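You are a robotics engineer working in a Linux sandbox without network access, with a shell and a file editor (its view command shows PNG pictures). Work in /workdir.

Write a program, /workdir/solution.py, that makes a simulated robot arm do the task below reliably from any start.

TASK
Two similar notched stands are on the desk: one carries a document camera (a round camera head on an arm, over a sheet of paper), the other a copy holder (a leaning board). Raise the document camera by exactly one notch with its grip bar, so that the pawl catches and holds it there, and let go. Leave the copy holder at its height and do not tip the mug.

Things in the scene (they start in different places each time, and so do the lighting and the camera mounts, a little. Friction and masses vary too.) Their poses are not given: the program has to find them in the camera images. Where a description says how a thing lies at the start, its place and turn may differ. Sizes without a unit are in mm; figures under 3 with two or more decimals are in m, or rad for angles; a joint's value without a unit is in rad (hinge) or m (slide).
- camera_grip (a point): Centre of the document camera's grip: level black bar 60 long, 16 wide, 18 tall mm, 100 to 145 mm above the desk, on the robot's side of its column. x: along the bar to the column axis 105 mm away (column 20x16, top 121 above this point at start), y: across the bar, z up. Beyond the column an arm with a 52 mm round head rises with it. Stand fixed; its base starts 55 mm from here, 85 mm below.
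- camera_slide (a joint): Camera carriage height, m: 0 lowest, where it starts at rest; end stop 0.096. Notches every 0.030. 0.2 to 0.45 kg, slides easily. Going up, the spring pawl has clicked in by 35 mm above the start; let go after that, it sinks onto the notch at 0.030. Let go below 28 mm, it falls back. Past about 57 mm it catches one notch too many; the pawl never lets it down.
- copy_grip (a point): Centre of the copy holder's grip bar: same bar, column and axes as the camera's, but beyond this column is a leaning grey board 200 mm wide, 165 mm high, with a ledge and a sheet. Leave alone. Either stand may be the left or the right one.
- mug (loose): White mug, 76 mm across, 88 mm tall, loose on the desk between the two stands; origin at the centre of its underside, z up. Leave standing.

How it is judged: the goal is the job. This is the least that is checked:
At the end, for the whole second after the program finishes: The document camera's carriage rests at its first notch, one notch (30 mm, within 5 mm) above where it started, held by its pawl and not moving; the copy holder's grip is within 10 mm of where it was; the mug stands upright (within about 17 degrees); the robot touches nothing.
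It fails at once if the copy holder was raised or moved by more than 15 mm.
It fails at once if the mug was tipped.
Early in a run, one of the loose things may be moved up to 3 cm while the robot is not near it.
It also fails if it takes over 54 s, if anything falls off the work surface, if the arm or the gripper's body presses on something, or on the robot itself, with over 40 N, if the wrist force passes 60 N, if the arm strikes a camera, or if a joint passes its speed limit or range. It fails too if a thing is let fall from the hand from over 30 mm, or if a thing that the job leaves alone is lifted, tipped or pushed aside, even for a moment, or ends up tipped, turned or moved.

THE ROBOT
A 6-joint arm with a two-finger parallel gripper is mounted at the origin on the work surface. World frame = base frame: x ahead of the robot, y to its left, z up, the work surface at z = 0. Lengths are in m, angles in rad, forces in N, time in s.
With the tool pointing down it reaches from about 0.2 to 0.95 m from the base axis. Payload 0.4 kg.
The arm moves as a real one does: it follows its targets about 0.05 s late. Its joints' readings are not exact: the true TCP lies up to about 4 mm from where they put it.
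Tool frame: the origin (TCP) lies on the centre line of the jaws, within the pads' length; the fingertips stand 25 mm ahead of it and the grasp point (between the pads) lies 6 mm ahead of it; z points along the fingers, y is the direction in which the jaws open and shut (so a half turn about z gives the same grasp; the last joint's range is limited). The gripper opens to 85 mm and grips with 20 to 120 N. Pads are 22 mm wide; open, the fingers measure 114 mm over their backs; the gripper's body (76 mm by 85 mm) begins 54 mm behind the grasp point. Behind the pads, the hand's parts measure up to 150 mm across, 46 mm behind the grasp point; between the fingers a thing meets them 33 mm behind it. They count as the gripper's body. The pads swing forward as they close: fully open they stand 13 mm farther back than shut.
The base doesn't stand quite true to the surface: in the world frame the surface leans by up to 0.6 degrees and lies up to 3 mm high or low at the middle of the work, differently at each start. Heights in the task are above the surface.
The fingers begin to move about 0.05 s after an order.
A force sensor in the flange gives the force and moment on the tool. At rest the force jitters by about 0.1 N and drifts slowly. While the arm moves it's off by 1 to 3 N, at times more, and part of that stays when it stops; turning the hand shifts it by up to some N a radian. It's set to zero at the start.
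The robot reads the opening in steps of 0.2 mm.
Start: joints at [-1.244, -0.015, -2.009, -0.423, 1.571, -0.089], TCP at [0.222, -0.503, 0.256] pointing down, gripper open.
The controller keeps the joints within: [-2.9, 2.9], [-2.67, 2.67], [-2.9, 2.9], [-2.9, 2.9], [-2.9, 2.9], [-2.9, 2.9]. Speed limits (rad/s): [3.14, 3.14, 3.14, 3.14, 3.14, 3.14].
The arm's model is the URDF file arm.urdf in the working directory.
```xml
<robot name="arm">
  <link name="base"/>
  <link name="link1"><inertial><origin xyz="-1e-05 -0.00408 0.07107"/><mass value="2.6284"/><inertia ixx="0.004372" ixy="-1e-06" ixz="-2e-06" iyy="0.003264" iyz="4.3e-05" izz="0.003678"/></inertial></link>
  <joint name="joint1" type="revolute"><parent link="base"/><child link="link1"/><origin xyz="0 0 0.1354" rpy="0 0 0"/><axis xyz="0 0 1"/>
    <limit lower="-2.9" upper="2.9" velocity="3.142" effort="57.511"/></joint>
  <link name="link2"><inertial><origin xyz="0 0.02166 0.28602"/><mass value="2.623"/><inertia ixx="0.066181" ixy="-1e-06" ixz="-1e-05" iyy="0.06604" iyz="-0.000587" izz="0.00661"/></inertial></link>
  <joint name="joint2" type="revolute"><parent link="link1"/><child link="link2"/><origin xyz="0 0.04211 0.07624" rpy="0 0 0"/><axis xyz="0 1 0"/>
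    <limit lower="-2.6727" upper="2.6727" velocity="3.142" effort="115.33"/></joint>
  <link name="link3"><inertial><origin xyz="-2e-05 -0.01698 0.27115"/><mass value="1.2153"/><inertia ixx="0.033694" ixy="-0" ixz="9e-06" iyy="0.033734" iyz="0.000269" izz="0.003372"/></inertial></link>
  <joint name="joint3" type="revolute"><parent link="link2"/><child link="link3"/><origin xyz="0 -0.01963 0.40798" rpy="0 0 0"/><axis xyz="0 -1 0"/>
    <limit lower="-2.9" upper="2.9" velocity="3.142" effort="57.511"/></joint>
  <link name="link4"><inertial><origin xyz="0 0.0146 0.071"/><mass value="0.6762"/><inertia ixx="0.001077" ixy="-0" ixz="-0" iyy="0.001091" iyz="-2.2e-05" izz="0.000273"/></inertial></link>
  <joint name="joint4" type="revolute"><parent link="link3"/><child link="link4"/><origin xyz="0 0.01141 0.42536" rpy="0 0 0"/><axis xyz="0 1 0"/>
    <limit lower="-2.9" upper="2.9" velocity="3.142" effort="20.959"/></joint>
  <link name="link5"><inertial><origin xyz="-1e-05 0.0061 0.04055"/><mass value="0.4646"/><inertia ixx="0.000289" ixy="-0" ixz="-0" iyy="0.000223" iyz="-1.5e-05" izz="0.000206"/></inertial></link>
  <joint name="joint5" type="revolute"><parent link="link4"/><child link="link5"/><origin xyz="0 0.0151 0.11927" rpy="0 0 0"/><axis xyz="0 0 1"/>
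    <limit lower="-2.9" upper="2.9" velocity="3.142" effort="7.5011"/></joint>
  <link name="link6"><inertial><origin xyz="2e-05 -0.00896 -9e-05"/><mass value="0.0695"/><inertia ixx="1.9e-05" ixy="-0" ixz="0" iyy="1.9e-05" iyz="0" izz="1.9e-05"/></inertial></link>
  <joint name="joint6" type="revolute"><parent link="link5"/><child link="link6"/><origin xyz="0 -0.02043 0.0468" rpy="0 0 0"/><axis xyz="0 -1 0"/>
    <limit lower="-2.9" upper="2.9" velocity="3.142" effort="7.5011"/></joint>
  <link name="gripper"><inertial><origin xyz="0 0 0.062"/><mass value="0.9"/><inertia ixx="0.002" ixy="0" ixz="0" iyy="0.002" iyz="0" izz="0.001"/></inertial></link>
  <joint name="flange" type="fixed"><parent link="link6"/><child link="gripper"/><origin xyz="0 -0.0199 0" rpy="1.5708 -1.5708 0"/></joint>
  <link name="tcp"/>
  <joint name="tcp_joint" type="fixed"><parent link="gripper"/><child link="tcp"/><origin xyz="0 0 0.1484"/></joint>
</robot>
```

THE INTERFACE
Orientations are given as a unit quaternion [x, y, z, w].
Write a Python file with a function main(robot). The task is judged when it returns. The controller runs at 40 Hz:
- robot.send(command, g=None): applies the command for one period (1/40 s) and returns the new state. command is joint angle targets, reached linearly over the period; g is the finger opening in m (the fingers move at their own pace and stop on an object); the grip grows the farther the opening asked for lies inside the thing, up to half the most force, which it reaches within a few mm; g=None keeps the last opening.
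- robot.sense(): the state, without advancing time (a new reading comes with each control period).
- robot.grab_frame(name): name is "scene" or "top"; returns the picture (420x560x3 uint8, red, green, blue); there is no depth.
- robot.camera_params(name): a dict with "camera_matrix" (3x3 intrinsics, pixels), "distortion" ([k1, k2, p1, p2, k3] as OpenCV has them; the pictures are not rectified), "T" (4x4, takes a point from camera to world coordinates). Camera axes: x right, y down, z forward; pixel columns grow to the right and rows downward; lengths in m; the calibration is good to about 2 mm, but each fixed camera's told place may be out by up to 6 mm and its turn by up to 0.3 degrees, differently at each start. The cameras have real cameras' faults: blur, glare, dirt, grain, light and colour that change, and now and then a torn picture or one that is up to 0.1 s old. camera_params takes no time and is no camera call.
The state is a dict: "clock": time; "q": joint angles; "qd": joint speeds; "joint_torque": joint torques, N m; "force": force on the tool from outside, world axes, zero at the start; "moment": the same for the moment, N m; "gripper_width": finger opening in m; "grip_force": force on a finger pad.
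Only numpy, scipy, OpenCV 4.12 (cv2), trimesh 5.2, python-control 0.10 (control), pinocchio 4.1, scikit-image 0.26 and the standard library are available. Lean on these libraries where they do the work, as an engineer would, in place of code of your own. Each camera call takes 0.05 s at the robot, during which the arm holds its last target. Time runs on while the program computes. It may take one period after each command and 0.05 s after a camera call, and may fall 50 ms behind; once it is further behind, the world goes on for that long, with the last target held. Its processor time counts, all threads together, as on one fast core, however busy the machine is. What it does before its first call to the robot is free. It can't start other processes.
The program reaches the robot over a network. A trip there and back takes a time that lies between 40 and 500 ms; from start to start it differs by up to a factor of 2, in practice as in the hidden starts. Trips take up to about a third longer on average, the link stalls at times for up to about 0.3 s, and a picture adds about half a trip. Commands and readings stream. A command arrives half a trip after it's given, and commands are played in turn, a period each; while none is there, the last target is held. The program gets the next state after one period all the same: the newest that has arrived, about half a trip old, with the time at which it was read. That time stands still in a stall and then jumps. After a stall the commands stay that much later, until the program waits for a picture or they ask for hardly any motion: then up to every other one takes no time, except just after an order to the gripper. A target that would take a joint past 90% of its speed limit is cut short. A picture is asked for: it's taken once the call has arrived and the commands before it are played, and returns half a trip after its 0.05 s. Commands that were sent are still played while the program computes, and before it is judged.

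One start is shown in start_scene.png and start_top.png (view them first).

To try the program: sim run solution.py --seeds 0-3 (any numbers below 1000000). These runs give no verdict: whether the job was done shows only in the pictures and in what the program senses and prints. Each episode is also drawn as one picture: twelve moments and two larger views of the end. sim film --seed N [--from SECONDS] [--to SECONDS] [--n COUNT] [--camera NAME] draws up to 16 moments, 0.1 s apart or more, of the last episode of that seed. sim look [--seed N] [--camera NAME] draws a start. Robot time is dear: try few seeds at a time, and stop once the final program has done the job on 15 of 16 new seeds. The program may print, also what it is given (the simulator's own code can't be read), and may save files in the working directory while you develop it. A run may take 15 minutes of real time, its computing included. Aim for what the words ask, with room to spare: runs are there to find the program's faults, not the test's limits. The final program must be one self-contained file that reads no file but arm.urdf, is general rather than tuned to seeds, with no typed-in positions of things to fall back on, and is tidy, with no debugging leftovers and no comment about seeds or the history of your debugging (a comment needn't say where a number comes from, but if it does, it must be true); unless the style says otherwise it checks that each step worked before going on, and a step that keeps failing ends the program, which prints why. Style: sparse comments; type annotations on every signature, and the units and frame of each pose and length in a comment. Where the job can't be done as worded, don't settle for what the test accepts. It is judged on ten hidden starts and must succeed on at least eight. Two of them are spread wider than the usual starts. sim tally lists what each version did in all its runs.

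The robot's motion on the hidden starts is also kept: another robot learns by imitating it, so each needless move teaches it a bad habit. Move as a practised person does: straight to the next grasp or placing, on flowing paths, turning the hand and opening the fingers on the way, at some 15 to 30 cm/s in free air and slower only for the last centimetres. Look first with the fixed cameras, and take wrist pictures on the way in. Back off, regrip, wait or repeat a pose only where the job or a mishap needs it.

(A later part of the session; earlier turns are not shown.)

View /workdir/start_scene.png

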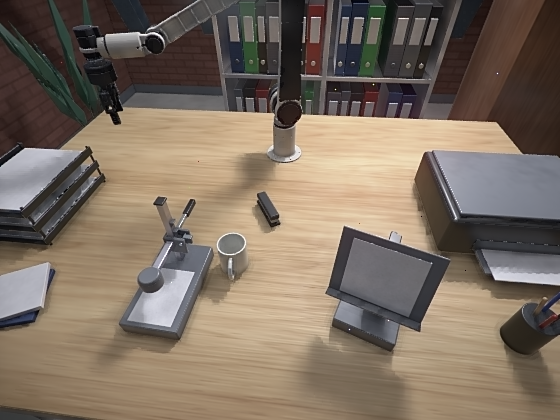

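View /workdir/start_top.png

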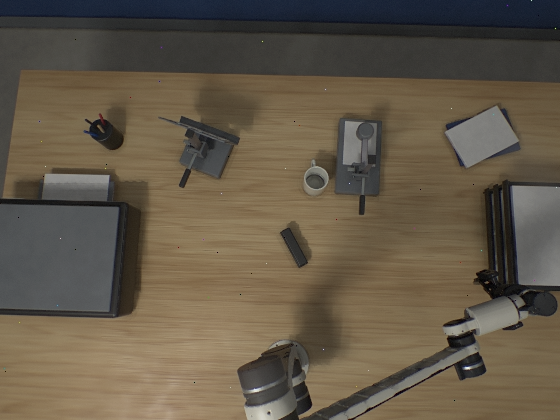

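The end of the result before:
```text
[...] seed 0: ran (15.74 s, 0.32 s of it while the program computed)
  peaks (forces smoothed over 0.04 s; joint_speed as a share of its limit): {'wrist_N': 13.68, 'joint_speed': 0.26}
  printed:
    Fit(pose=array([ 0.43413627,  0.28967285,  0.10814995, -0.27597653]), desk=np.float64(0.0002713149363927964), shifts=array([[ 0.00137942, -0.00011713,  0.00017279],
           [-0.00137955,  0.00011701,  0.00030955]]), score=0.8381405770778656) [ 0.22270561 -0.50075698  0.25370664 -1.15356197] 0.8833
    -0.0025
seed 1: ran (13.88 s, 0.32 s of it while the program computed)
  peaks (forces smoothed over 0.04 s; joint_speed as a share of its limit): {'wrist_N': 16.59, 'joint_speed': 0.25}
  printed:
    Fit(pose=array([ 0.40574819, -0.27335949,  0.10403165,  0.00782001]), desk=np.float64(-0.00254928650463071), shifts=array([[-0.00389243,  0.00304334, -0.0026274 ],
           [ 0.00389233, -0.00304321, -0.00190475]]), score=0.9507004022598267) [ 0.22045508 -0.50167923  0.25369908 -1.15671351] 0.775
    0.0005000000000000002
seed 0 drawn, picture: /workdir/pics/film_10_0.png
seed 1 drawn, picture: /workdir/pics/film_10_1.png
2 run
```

```bash
cd /workdir; cat > pl.py <<'E'
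import pickle,glob,numpy as np,matplotlib;matplotlib.use('Agg');import matplotlib.pyplot as P
fs=sorted(glob.glob('log_*.pk'))[-2:]
fig,ax=P.subplots(4,len(fs),figsize=(18,13),squeeze=False)
for k,f in enumerate(fs):
    log,side,g=pickle.load(open(f,'rb'));t=np.arange(len(log))/40
    p=np.array([l[0] for l in log]);m=np.array([l[2] for l in log]);F=np.array([l[3]['force'] for l in log]);s=side[:3];a=np.array([s[1],-s[0],0])
    ax[0,k].plot(t,[l[1]*1e3 for l in log],t,[l[3]['gripper_width']*1e3 for l in log],t,[l[3]['grip_force'] for l in log])
    ax[1,k].plot(t,F@s,t,F@a,t,F[:,2]);ax[1,k].legend(['side','along','z'])
    ax[2,k].plot(t,(m-g)[:,:3]@s*1e3,t,(m-g)[:,:3]@a*1e3,t,(m-g)[:,2]*1e3,t,(p-g)[:,:3]@s*1e3,'k:');ax[2,k].set_ylim(-8,8)
    ax[3,k].plot(t,[l[3]['clock']-x for l,x in zip(log,t)])
for a in ax.ravel():a.grid()
P.tight_layout();P.savefig('pics/pl.png')
E
python3 pl.py
```

View /workdir/pics/pl.png

View /workdir/pics/film_10_0.png

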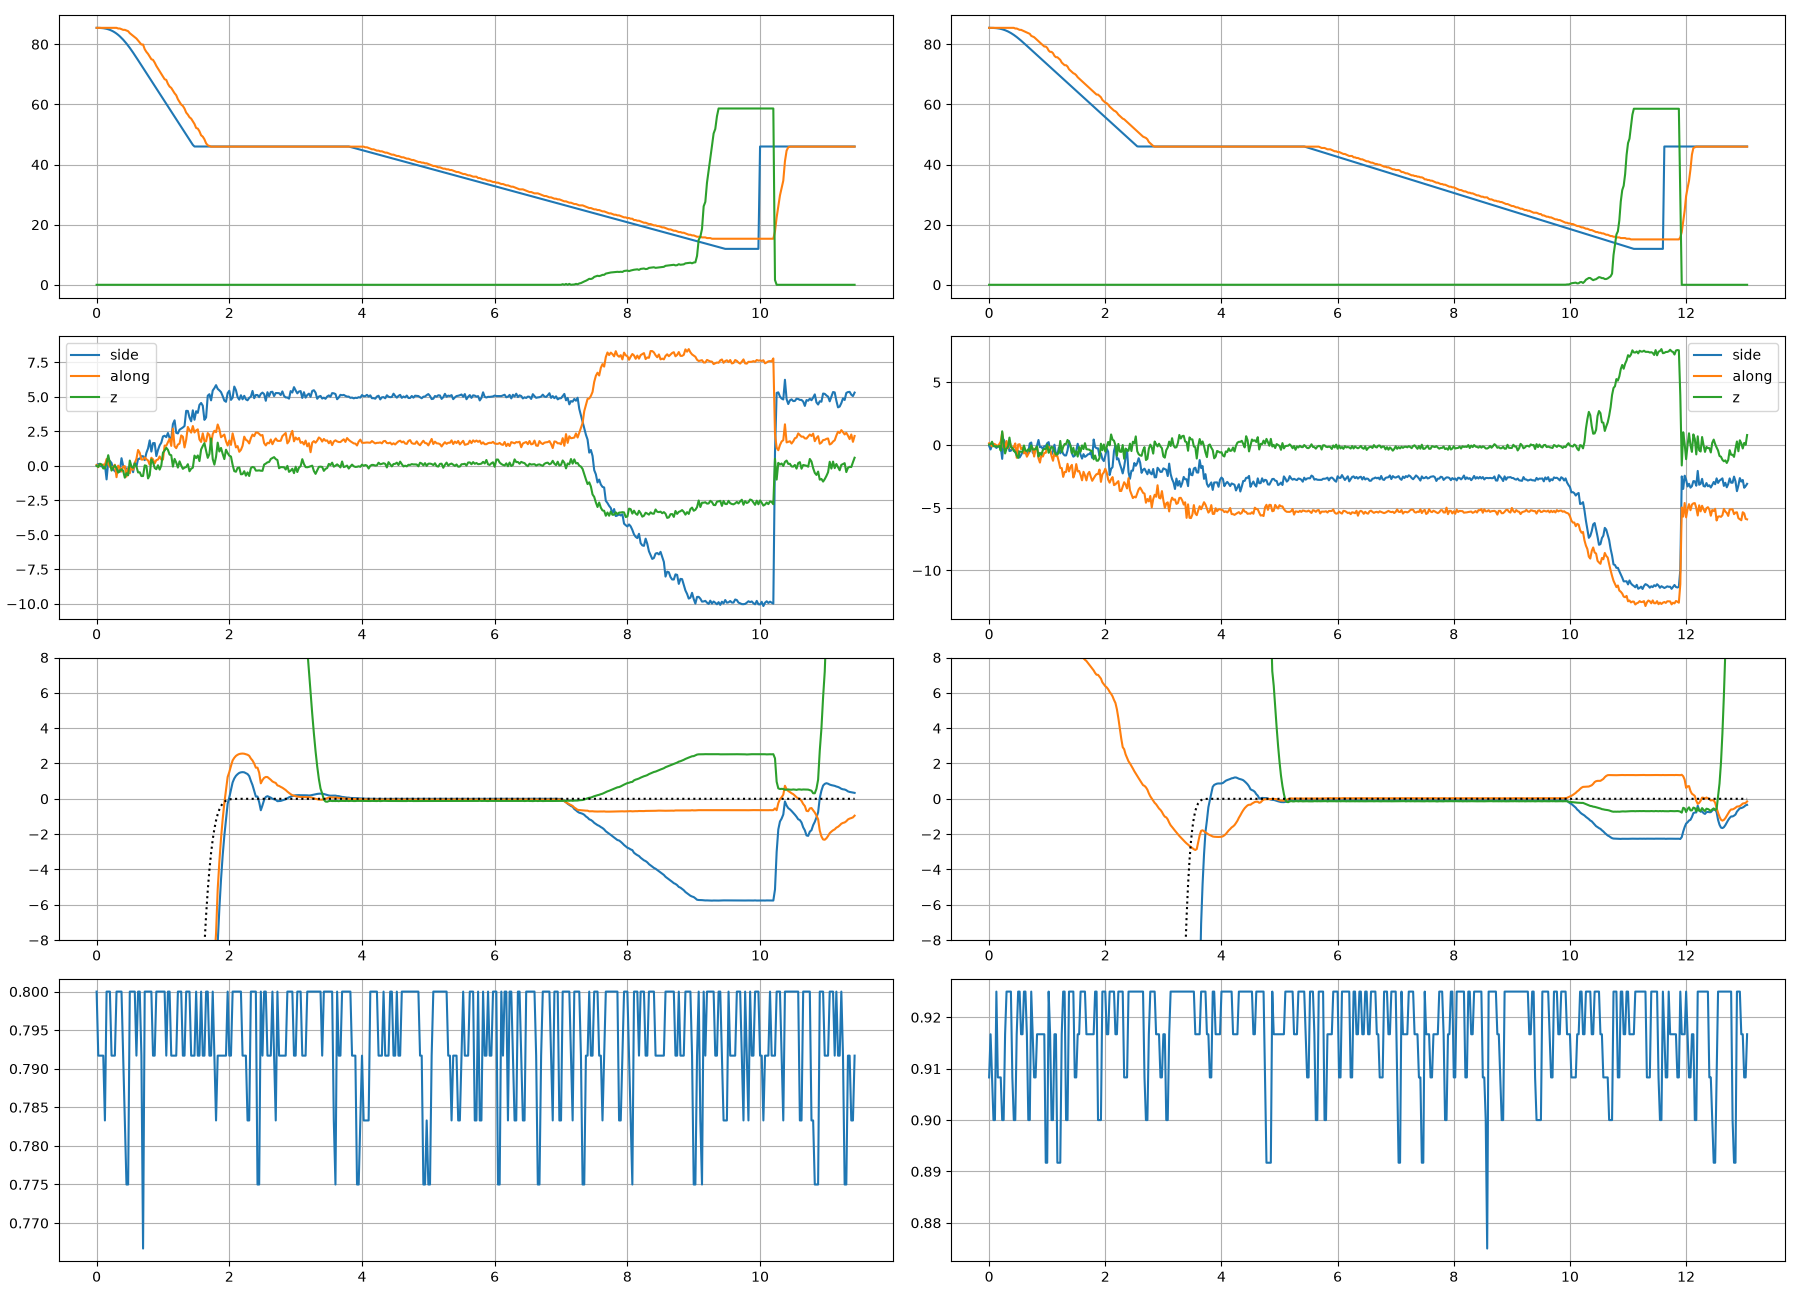

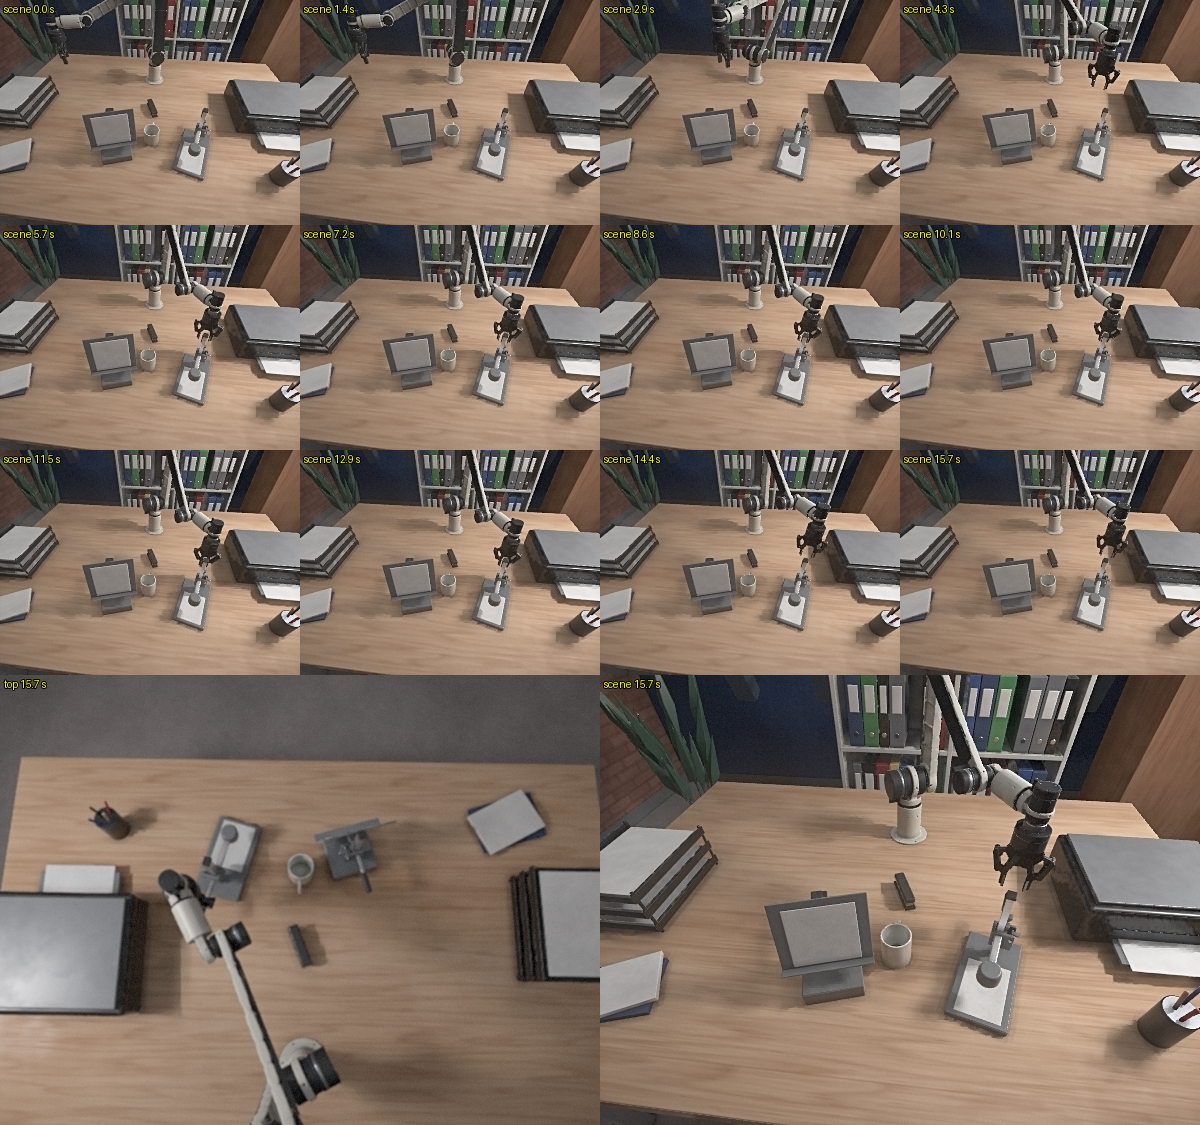

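```bash
cd /workdir; cat > solution.py <<'E'
"""Raise the document camera by one notch.

A pose is (x, y, z, yaw) in m and rad, in the world frame. The grip frame has its origin at the
centre of the grip bar on the lowest notch, x towards the column and z up.
"""
from collections.abc import Callable
from dataclasses import dataclass
from operator import attrgetter
from typing import Any

import cv2
import numpy as np
import pinocchio as pin
from scipy.interpolate import BPoly
from scipy.ndimage import map_coordinates
from scipy.optimize import least_squares

cv2.setNumThreads(1)

# The document camera's parts as low and high corners: m, grip frame.
BAR = np.array([[-0.030, -0.008, -0.009], [0.030, 0.008, 0.009]])
BASE = np.array([[0.055, -0.0695, -0.100], [0.305, 0.0695, -0.085]])
SHEET = np.array([[0.146, -0.0525, -0.085], [0.294, 0.0525, -0.0845]])
HEAD = np.array([[0.205, -0.025, -0.020], [0.255, 0.025, 0.008]])
CAP = np.array([[0.093, -0.010, 0.116], [0.117, 0.010, 0.121]])
COLUMN = np.array([[0.095, -0.008, -0.085], [0.115, 0.008, 0.116]])
CARRIAGE = np.array([[0.080, -0.020, -0.055], [0.130, 0.045, 0.012]])
BOOM = np.array([[0.030, -0.009, -0.012], [0.210, 0.009, 0.008]])
SHARP_PARTS = ("base", "sheet", "bar", "head", "cap")
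GRIP_HEIGHTS = (0.100, 0.145)  # m above the desk
GOOD_FIT, USABLE_FIT = 0.70, 0.52  # share of the outline that lies on edges

# Carriage heights: m above the start.
NOTCH = 0.030
CLICKED = 0.038
LIFT = 0.046
SET_DOWN = 0.031

# Finger openings, m.
OPEN = 0.048
SHUT = 0.010
HOLDING = (0.013, 0.019)

TCP_ABOVE_BAR = 0.008  # m, world z
BACK_OFF = 0.065  # m, world z
CROSSING_HEIGHT = 0.35  # m, world z of the path's control points above the stands
FORCE_LIMIT = 38.0  # N
DT = 1 / 40  # s
ATTEMPTS = 3
UP = np.array([0.0, 0.0, 1.0, 0.0])  # pose step along world z


class Failure(Exception):
    """A step did not work; the message says why."""


@dataclass
class View:
    params: dict[str, Any]
    image: np.ndarray  # log RGB

    def project(self, points: np.ndarray) -> np.ndarray:
        """World points (m) to pixels."""
        T = np.asarray(self.params["T"])
        local = ((points - T[:3, 3]) @ T[:3, :3]).reshape(-1, 3)
        if not len(local):
            return np.zeros((0, 2))
        pixels, _ = cv2.projectPoints(local, np.zeros(3), np.zeros(3),
                                      self.params["camera_matrix"], self.params["distortion"])
        return pixels.reshape(*points.shape[:-1], 2)


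@dataclass
class Fit:
    pose: np.ndarray  # of the grip: m and rad, world
    desk: float  # m, world z under the stand
    shifts: np.ndarray  # m, world: the stand's apparent shift in each view from calibration error
    score: float = 0.0

    @property
    def height(self) -> float:
        """Of the grip above the desk, m."""
        return self.pose[2] - self.desk

    def seen_pose(self, index: int) -> np.ndarray:
        """The grip's pose (m and rad, world) as that view sees it."""
        return self.pose + np.append(self.shifts[index], 0)


@dataclass
class Outline:
    points: np.ndarray  # m, grip frame
    normals: np.ndarray  # unit vectors in the picture, from the dark side to the bright


def look(robot: Any, name: str, frames: int) -> View:
    image = np.median([robot.grab_frame(name) for _ in range(frames)], axis=0).astype(np.float32)
    return View(robot.camera_params(name), np.log(cv2.GaussianBlur(image, (0, 0), 0.6) + 12))


def to_world(pose: np.ndarray, points: np.ndarray) -> np.ndarray:
    """Grip-frame points (m) to world, given the grip's pose."""
    return points @ pin.rpy.rpyToMatrix(0.0, 0.0, float(pose[3])).T + pose[:3]


def corners(box: np.ndarray) -> np.ndarray:
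    return np.array([[x, y, z] for x in box[:, 0] for y in box[:, 1] for z in box[:, 2]])


def stand_parts(height: float, lift: float) -> dict[str, np.ndarray]:
    """Vertices (m, grip frame), front part first, for a grip height and carriage lift in m."""
    base = corners(BASE)
    base[::2, 2] = -height
    centre, radius = HEAD[:, 0].mean(), HEAD[1, 1]
    head = np.array([[centre + radius * np.cos(a), radius * np.sin(a), z]
                     for a in np.linspace(0, 2 * np.pi, 20, endpoint=False) for z in HEAD[:, 2]])
    up = lift * UP[:3]
    return {"cap": corners(CAP), "column": corners(COLUMN), "head": head + up,
            "carriage": corners(CARRIAGE) + up, "boom": corners(BOOM) + up,
            "bar": corners(BAR) + up, "sheet": corners(SHEET), "base": base}


def outline(view: View, pose: np.ndarray, height: float, lift: float = 0.0,
            parts: tuple[str, ...] = SHARP_PARTS) -> Outline:
    """Visible silhouettes of the parts; the grip's pose is in world, height and lift in m."""
    points, normals = [], []
    covered = np.zeros(view.image.shape[:2], np.uint8)
    for name, vertices in stand_parts(height, lift).items():
        pixels = view.project(to_world(pose, vertices))
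        hull = cv2.convexHull(pixels.astype(np.float32), returnPoints=False)[:, 0]
        if name in parts:
            ring = np.append(hull, hull[0])
            sides = np.diff(pixels[ring], axis=0)
            arc = np.append(0, np.cumsum(np.linalg.norm(sides, axis=1)))
            at = np.arange(0.5, arc[-1], 3.0 if name == "base" else 1.5)
            side = np.searchsorted(arc, at) - 1
            spots = np.stack([np.interp(at, arc, c) for c in vertices[ring].T], 1)
            outward = sides[side][:, ::-1] * [1, -1] / np.diff(arc)[side, None]
            u, v = np.rint(view.project(to_world(pose, spots))).astype(int).T
            seen = (u > 3) & (v > 3) & (u < covered.shape[1] - 4) & (v < covered.shape[0] - 4)
            seen[seen] = covered[v[seen], u[seen]] == 0
            points.append(spots[seen])
            normals.append(outward[seen] * (-1 if name == "sheet" else 1))
        if name != "sheet":
            cv2.fillConvexPoly(covered, np.rint(pixels[hull]).astype(np.int32), 1)
    return Outline(np.vstack(points), np.vstack(normals))


def find_edges(view: View, pixels: np.ndarray, normals: np.ndarray,
               reach: float) -> tuple[np.ndarray, np.ndarray]:
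    """Offset (pixels) and strength (0..1) of the best dark-to-bright edge along each normal."""
    steps = np.arange(-reach - 0.75, reach + 0.8, 0.25)
    spots = pixels[:, None] + steps[:, None] * normals[:, None]
    red = np.exp(map_coordinates(view.image[..., 0], [spots[..., 1], spots[..., 0]],
                                 order=1, mode="nearest"))
    rise = (red[:, 6:] - red[:, :-6]) / red.mean(1, keepdims=True)
    offsets = steps[3:-3]
    best = np.argmax(rise * np.exp(-0.5 * (offsets / reach) ** 2), axis=1)
    return offsets[best], np.clip(rise[np.arange(len(best)), best] / 0.2, 0, 1)


def support(view: View, pose: np.ndarray, line: Outline) -> float:
    """Share of the outline that lies on edges, with the grip at that world pose."""
    if not len(line.points):
        return 0.0
    offset, strength = find_edges(view, view.project(to_world(pose, line.points)), line.normals, 2.0)
    return float(np.mean(strength * (np.abs(offset) <= 1.0)))


def find_candidates(top: View, count: int) -> list[np.ndarray]:
    """Rough grip poses (m and rad, world): a pale sheet on a grey base, with wood around it."""
    cell, margin = 0.005, 0.025  # m
    height, middle = float(np.mean(GRIP_HEIGHTS)), BASE[:, 0].mean()
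    xs, ys = np.arange(0.15, 1.05, cell), np.arange(-0.75, 0.75, cell)  # m, world
    grid = np.stack(np.meshgrid(xs, ys, [height + BASE[1, 2]], indexing="ij"), -1)[:, :, 0]
    flat = cv2.remap(top.image, top.project(grid).astype(np.float32), None, cv2.INTER_LINEAR,
                     borderMode=cv2.BORDER_REPLICATE)
    brightness, warmth = flat.mean(2), flat[..., 0] - flat[..., 2]
    a, b = np.mgrid[-36:37, -36:37] * cell
    yaws = np.radians(np.arange(-80, 81, 5))
    scores = []
    for yaw in yaws:
        x = a * np.cos(yaw) + b * np.sin(yaw) + middle
        y = np.abs(b * np.cos(yaw) - a * np.sin(yaw))
        base, sheet, around = ((x > box[0, 0] - m) & (x < box[1, 0] + m) & (y < box[1, 1] + m)
                               for box, m in ((BASE, 0), (SHEET, 0), (BASE, margin)))
        pale = sheet / sheet.sum() - (base & ~sheet) / (base & ~sheet).sum()
        grey = (around & ~base) / (around & ~base).sum() - base / base.sum()
        scores.append(np.maximum(cv2.filter2D(brightness, -1, pale), 0)
                      * np.maximum(cv2.filter2D(warmth, -1, grey), 0))
    best, turn = np.max(scores, 0), np.argmax(scores, 0)
    found = []
    for _ in range(count):
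        i, j = np.unravel_index(np.argmax(best), best.shape)
        yaw = yaws[turn[i, j]]
        found.append(np.array([xs[i] - middle * np.cos(yaw), ys[j] - middle * np.sin(yaw), height, yaw]))
        cv2.circle(best, (int(j), int(i)), 8, -1, -1)
    return found


def refine(views: list[View], fit: Fit) -> Fit:
    """Pull the model's outlines onto the edges in both pictures."""
    prior = np.array([0.003] + [0.004] * 6)  # m, world: spread of the desk height and the shifts

    def unpack(x: np.ndarray) -> Fit:
        return Fit(x[:4], x[4], x[5:].reshape(2, 3))

    def pixels(guess: Fit, index: int, line: Outline, on_desk: np.ndarray) -> np.ndarray:
        points = line.points.copy()
        points[on_desk, 2] = -guess.height
        return views[index].project(to_world(guess.seen_pose(index), points))

    def residuals(x: np.ndarray, matches: list[tuple], scale: float) -> np.ndarray:
        rows = [x[4:] / prior]
        for index, (line, on_desk, target, strength) in enumerate(matches):
            miss = np.sum((pixels(unpack(x), index, line, on_desk) - target) * line.normals, 1)
            rows.append(0.5 * strength * scale * np.sign(miss) * np.sqrt(np.log1p((miss / scale) ** 2)))
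        return np.concatenate(rows)

    for reach, scale in ((6, 3.0), (4, 2.0), (3, 1.3), (2, 0.7), (1.5, 0.5)):  # pixels
        matches = []
        for index, view in enumerate(views):
            line = outline(view, fit.seen_pose(index), fit.height)
            on_desk = np.isclose(line.points[:, 2], -fit.height)
            here = pixels(fit, index, line, on_desk)
            offset, strength = find_edges(view, here, line.normals, reach)
            matches.append((line, on_desk, here + offset[:, None] * line.normals, strength))
        start = np.concatenate([fit.pose, [fit.desk], fit.shifts.ravel()])
        fit = unpack(least_squares(residuals, start, x_scale=0.01, max_nfev=4, args=(matches, scale)).x)
    fit.score = float(np.mean([support(view, fit.seen_pose(i), outline(view, fit.seen_pose(i), fit.height))
                               for i, view in enumerate(views)]))
    return fit


def fit_stand(views: list[View]) -> Fit:
    fits = []
    for x, y, _, yaw in find_candidates(views[0], 5):
        fits += [refine(views, Fit(np.array([x, y, z, yaw]), 0.0, np.zeros((2, 3))))
                 for z in np.linspace(*GRIP_HEIGHTS, 4)]
        if max(fit.score for fit in fits) > USABLE_FIT:
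            break
    return max(fits, key=attrgetter("score"))


def locate_stand(robot: Any) -> Fit:
    fits = []
    for frames in (1, 3):
        fits.append(fit_stand([look(robot, "top", frames), look(robot, "scene", frames)]))
        if fits[-1].score > GOOD_FIT:
            break
    fit = max(fits, key=attrgetter("score"))
    if fit.score < USABLE_FIT:
        raise Failure(f"the document camera was not found (outline match {fit.score:.2f})")
    return fit


def measure_lift(robot: Any, fit: Fit) -> float:
    """The carriage's height above its start (m), from the round head in the scene picture."""
    pose, lifts = fit.seen_pose(1), np.arange(-0.008, 0.100, 0.001)
    for frames in (1, 3):
        view = look(robot, "scene", frames)
        scores = np.array([support(view, pose, outline(view, pose, fit.height, lift, ("head",)))
                           for lift in lifts])
        near = np.abs(lifts - lifts[scores.argmax()]) < NOTCH / 4
        lift = float(np.mean(lifts[near & (scores >= 0.85 * scores.max())]))
        clear = scores.max() > max(0.3, 1.2 * scores[~near].max())
        if clear and (frames > 1 or round(lift / NOTCH) == 1):
            return lift
    raise Failure("the camera head's height can't be read from the picture")


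class Arm:
    """Streams tool-down TCP poses (m and rad, world; yaw is that of the tool's x axis)."""

    def __init__(self, robot: Any, model: pin.Model) -> None:
        self.robot, self.model, self.data = robot, model, model.createData()
        self.tcp = model.getFrameId("tcp")
        self.state = robot.sense()
        self.q = np.array(self.state["q"])
        self.pose = self.measured_pose()
        self.opening = float(self.state["gripper_width"])  # m
        self.guarded = True

    def measured_pose(self) -> np.ndarray:
        pin.framesForwardKinematics(self.model, self.data, np.asarray(self.state["q"]))
        frame = self.data.oMf[self.tcp]
        return np.append(frame.translation, np.arctan2(frame.rotation[1, 0], frame.rotation[0, 0]))

    def solve(self, pose: np.ndarray) -> np.ndarray:
        goal = pin.SE3(pin.rpy.rpyToMatrix(np.pi, 0.0, float(pose[3])), pose[:3].copy())
        q = self.q.copy()
        for _ in range(20):
            pin.framesForwardKinematics(self.model, self.data, q)
            error = pin.log(self.data.oMf[self.tcp].actInv(goal)).vector
            if np.linalg.norm(error) < 1e-6:
                break
            q += np.linalg.solve(pin.computeFrameJacobian(self.model, self.data, q, self.tcp), error)
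        if np.linalg.norm(error) > 1e-4 or np.any(np.abs(q) > self.model.upperPositionLimit - 0.03):
            raise Failure(f"the pose {pose.round(3)} is out of reach")
        return q

    def step(self, pose: np.ndarray, opening: float) -> None:
        """One control period; opening in m."""
        self.q, self.pose = self.solve(pose), pose.copy()
        self.state = self.robot.send(self.q, None if opening == self.opening else opening)
        self.opening = opening
        force = np.linalg.norm(self.state["force"])
        if self.guarded and force > FORCE_LIMIT:
            raise Failure(f"the hand met {force:.0f} N")

    def move(self, controls: list[np.ndarray], speed: float, ramps: tuple[float, float],
             opening: float | None = None) -> None:
        """Follow the Bezier curve through control poses; speed in m/s, ramps in s, opening in m."""
        curve = BPoly(np.array([self.pose, *controls])[:, None], [0, 1])(np.linspace(0, 1, 400))
        arc = np.append(0, np.cumsum(np.linalg.norm(np.diff(curve[:, :3], axis=0), axis=1)))
        duration = max(arc[-1] / speed + sum(ramps) / 2, sum(ramps))
        t = np.arange(DT / 2, duration, DT)
        rate = np.sin(np.pi / 2 * np.minimum(1, np.minimum(t / ramps[0], (duration - t) / ramps[1]))) ** 2
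        first, last = self.opening, self.opening if opening is None else opening
        for share in np.cumsum(rate) / rate.sum():
            pose = np.array([np.interp(share * arc[-1], arc, c) for c in curve.T])
            self.step(pose, float(np.interp(share, [0, 0.6], [first, last])))

    def hold_until(self, done: Callable[[], bool], why: str) -> None:
        for _ in range(round(2.0 / DT)):
            if done():
                return
            self.step(self.pose, self.opening)
        raise Failure(why)


def travel_height(start: np.ndarray, goal: np.ndarray) -> float:
    """World z (m) between two poses: a long way leads past the other stand, so it goes above it."""
    distance = np.linalg.norm(goal[:2] - start[:2])  # m
    return float(np.interp(distance, [0.35, 0.55], [max(start[2], goal[2]), CROSSING_HEIGHT]))


def approach(arm: Arm, fit: Fit) -> None:
    """Swing over to the bar and come straight down around it."""
    start, goal = arm.pose, fit.pose + TCP_ABOVE_BAR * UP
    above = goal + (travel_height(start, goal) - goal[2]) * UP
    leave = start + 0.1 * (above - start)
    leave[2] = above[2]
    arm.move([leave, (leave + above) / 2, above, above, above, goal + 0.08 * UP, goal],
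             0.29, (0.5, 1.1), OPEN)


def grasp(arm: Arm) -> None:
    """Close on the bar, giving way sideways to the pad that touches first."""
    closing, following = 0.045 * DT, 0.025 * DT  # m a period
    side = np.array([-np.sin(arm.pose[3]), np.cos(arm.pose[3]), 0, 0])  # world
    for _ in range(round(3.0 / DT)):
        pose = arm.pose
        if arm.state["grip_force"] > 0.5:
            pose = pose + side * np.clip((arm.measured_pose() - pose) @ side, -following, following)
        arm.step(pose, max(SHUT, arm.opening - closing))
        if arm.state["grip_force"] > 30 and HOLDING[0] < arm.state["gripper_width"] < HOLDING[1]:
            arm.step(arm.pose, SHUT)
            return
    raise Failure(f"the bar is not in the hand (opening {1000 * arm.state['gripper_width']:.1f} mm)")


def ratchet_up(arm: Arm) -> None:
    """Lift past the click, then set the carriage down on its pawl."""
    rest = np.append(arm.measured_pose()[:2], arm.pose[2:])  # m and rad, world

    def clicked() -> bool:
        return arm.measured_pose()[2] - rest[2] > CLICKED and arm.state["grip_force"] > 20

    arm.move([rest + LIFT * UP], 0.08, (0.35, 0.45))
    arm.hold_until(clicked, "the carriage did not come up with the hand")
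    arm.move([rest + SET_DOWN * UP], 0.05, (0.25, 0.35))


def let_go(arm: Arm, fit: Fit) -> None:
    """Open the fingers and rise clear of the bar."""
    def opened() -> bool:
        return arm.state["gripper_width"] > HOLDING[1]

    arm.step(arm.pose, OPEN)
    arm.hold_until(opened, "the fingers did not open")
    rise = fit.pose[2] + NOTCH + BACK_OFF - arm.pose[2]  # m
    if rise > 0:
        arm.move([arm.pose + rise * UP], 0.18, (0.35, 0.35))


def raise_camera(robot: Any, arm: Arm) -> float:
    """Returns the carriage's height above its start, m."""
    home = arm.pose  # m and rad, world
    for attempt in range(ATTEMPTS):
        if attempt:
            z = travel_height(arm.pose, home)
            arm.move([p + (z - p[2]) * UP for p in (arm.pose, arm.pose, home)] + [home], 0.29, (0.5, 0.5))
        fit = locate_stand(robot)
        arm.guarded = True
        try:
            approach(arm, fit)
            grasp(arm)
            ratchet_up(arm)
        except Failure as why:
            print(f"Attempt {attempt + 1}: {why}.")
        arm.guarded = False
        let_go(arm, fit)
        lift = measure_lift(robot, fit)
        if round(lift / NOTCH) > 1:
            raise Failure("the pawl caught too high a notch and can't be let down")
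        if round(lift / NOTCH) == 1:
            return lift
        print(f"Attempt {attempt + 1}: the carriage is still on its lowest notch.")
    raise Failure(f"the carriage is not up after {ATTEMPTS} attempts")


def main(robot: Any) -> None:
    model = pin.buildModelFromUrdf("arm.urdf")
    try:
        lift = raise_camera(robot, Arm(robot, model))
        print(f"Done: the document camera is seen {1000 * lift:.0f} mm above its start.")
    except Failure as why:
        print(f"Stopped: {why}.")
E
cat > off.py <<'E'
import pickle,glob,time,numpy as np,cv2
import solution as S
rng=np.random.default_rng(0)
class R:
    def __init__(s,d,k,bad): s.d,s.k,s.bad=d,k,bad
    def camera_params(s,n): return s.d['p_'+n]
    def grab_frame(s,n):
        im=s.d[n][s.k].astype('f4')
        if s.bad:
            im=cv2.GaussianBlur(im,(0,0),rng.uniform(.5,1.2))*rng.uniform(.5,1.2)*rng.uniform(.88,1.12,3)
            y,x=np.mgrid[:420,:560];c=rng.uniform([150,100],[420,300]);g=.5*np.exp(-((x-c[0])**2+(y-c[1])**2)/2/60**2)[...,None]
            im=im*(1-g)+g*200+rng.normal(0,5,im.shape)
        return np.clip(im,0,255).astype('u1')
for f in sorted(glob.glob('data/*.pkl')):
    d=pickle.load(open(f,'rb'));ref=None
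    for k,bad in ((0,0),(1,0),(2,0),(0,1),(1,1),(2,1)):
        r=R(d,k,bad);t=time.process_time();ft=S.fit_stand([S.look(r,'top',1),S.look(r,'scene',1)]);t=time.process_time()-t
        if ref is None: ref=ft.pose;print(ref.round(4))
        try: l=round(S.measure_lift(r,ft)*1e3,1)
        except S.Failure: l=None
        print('  ',bad,((ft.pose-ref)*1e3).round(1),round(ft.score,2),round(t,2),l)
# approach path: sideways error by height, and height over the other stand
class A:
    pose=np.array([.222,-.503,.256,-1.155])
    def move(s,c,*a): s.c=S.BPoly(np.array([s.pose,*c])[:,None],[0,1])(np.linspace(0,1,400))
for g in ([.52,.33,.145,0],[.52,.15,.1,0],[.34,-.26,.145,0],[.52,-.2,.145,0]):
    a=A();S.approach(a,S.Fit(np.array(g),0,None));c=a.c;e=np.linalg.norm(c[:,:2]-g[:2],axis=1)
    print(g,[round(1e3*e[c[:,2]>g[2]+h][-1],1) for h in (.035,.05,.08)],[c[np.argmin(abs(c[:,1]-y))][[0,2]].round(3).tolist() for y in (-.4,-.3,-.2,-.1)],c[:,2].max().round(3))
E
OMP_NUM_THREADS=1 python3 off.py
```

```text
[ 0.4859  0.1596  0.1385 -0.0421]
   0 [0. 0. 0. 0.] 0.89 0.38 -1.0
   0 [-0. -0. -0.  0.] 0.89 0.4 -1.0
   0 [-0.  -0.   0.   0.1] 0.89 0.58 -1.0
   1 [ 0.2 -0.1  1.1 -0.2] 0.81 0.43 -1.0
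   1 [   -2.9  -728.4   -31.8 -1373.4] 0.38 1.25 None
   1 [   -2.1  -734.      9.1 -1427. ] 0.42 1.19 None
[ 0.4058 -0.2732  0.1042  0.0077]
   0 [0. 0. 0. 0.] 0.95 0.36 1.0
   0 [-1.   0.  -0.3  0.3] 0.95 0.36 -0.5
   0 [-0.  -0.1 -0.1  0. ] 0.95 0.35 1.0
   1 [ 0.2 -0.2 -0.9  0.2] 0.75 0.56 1.0
   1 [ 0.1 -0.4 -1.2  1.4] 0.72 0.37 1.0
   1 [ 0.1 -0.8 -2.3  1.2] 0.64 0.37 1.0
[ 0.4341  0.2897  0.1078 -0.2758]
   0 [0. 0. 0. 0.] 0.84 0.35 -2.5
   0 [-0.   0.1  0.1 -0.5] 0.84 0.35 -2.0
   0 [ 0.   0.2 -0.  -0.7] 0.84 0.33 -2.0
   1 [ 0.5 -0.8  4.8  0.5] 0.72 0.53 -2.0
   1 [ 0.4 -0.3  1.9  0.5] 0.78 0.36 None
   1 [   55.7  -866.5     4.2 -1189.9] 0.33 1.07 None
[ 0.427  -0.2251  0.1368 -0.3061]
   0 [0. 0. 0. 0.] 0.85 0.34 0.5
   0 [-0.  -0.1  0.   0.2] 0.86 0.33 0.5
   0 [ 0.   0.  -0.1 -0.1] 0.85 0.34 0.5
   1 [ 0.2  0.  -0.1 -0.1] 0.8 0.54 1.0
   1 [-151.8 -537.3  -10.7  289.7] 0.39 1.16 88.0
   1 [-0.   0.1 -0.1  0.1] 0.8 0.38 1.0
[ 0.4543 -0.2451  0.1232 -0.1658]
   0 [0. 0. 0. 0.] 0.87 0.35 2.0
   0 [-0.   0.1 -0.2 -0.7] 0.86 0.36 1.5
   0 [ 0.   0.1 -0.  -0.3] 0.87 0.36 1.5
   1 [-183.7 -522.6  -19.2  168.2] 0.4 1.21 None
   1 [-184.6 -524.2  -21.3  171.9] 0.4 1.15 None
   1 [ 0.1 -0.7 -1.7  0.9] 0.64 0.54 1.0
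[ 0.4272  0.3218  0.1455 -0.1316]
   0 [0. 0. 0. 0.] 0.84 0.34 -0.5
   0 [-0.   0.1 -0.  -0.6] 0.84 0.34 0.0
   0 [ 0.   0.1 -0.1 -0.3] 0.84 0.34 0.0
   1 [ 0.4 -0.4  1.  -0.2] 0.81 0.36 None
   1 [ 0.2  0.   0.9 -0.8] 0.7 0.36 0.0
   1 [ 0.1  0.2  0.9 -1.9] 0.77 0.53 None
[ 0.5257  0.234   0.1189 -0.0964]
   0 [0. 0. 0. 0.] 0.91 0.34 None
   0 [-0.   0.   0.1 -0.1] 0.89 0.53 None
   0 [ 0.  -0.   0.2  0. ] 0.9 0.35 None
   1 [  -23.7  -821.3     9.6 -1389.3] 0.38 1.08 None
   1 [  -26.1  -818.5     9.4 -1377.2] 0.35 1.1 None
   1 [-245.4 -948.1   25.    68.9] 0.39 1.08 None
[ 0.341  -0.2566  0.136  -0.3966]
   0 [0. 0. 0. 0.] 0.88 0.33 1.0
   0 [ 0.   0.  -0.  -0.1] 0.88 0.33 1.0
   0 [ 0.1  0.   0.  -0.1] 0.88 0.33 1.0
   1 [ 0.3  0.2  0.3 -0.2] 0.86 0.52 1.0
   1 [ 0.5  0.5 -0.3 -2.5] 0.78 0.51 1.0
   1 [-0.1  0.3  0.1  0.4] 0.81 0.35 0.5
[0.52, 0.33, 0.145, 0] [np.float64(0.0), np.float64(0.0), np.float64(0.2)] [[0.259, 0.303], [0.295, 0.322], [0.331, 0.332], [0.367, 0.339]] 0.345
[0.52, 0.15, 0.1, 0] [np.float64(0.0), np.float64(0.0), np.float64(0.1)] [[0.269, 0.31], [0.314, 0.328], [0.36, 0.338], [0.406, 0.343]] 0.344
[0.34, -0.26, 0.145, 0] [np.float64(0.0), np.float64(0.0), np.float64(0.6)] [[0.272, 0.256], [0.321, 0.255], [0.34, 0.153], [0.34, 0.153]] 0.256
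[0.52, -0.2, 0.145, 0] [np.float64(0.0), np.float64(0.0), np.float64(0.3)] [[0.322, 0.284], [0.422, 0.289], [0.52, 0.153], [0.52, 0.153]] 0.289
```

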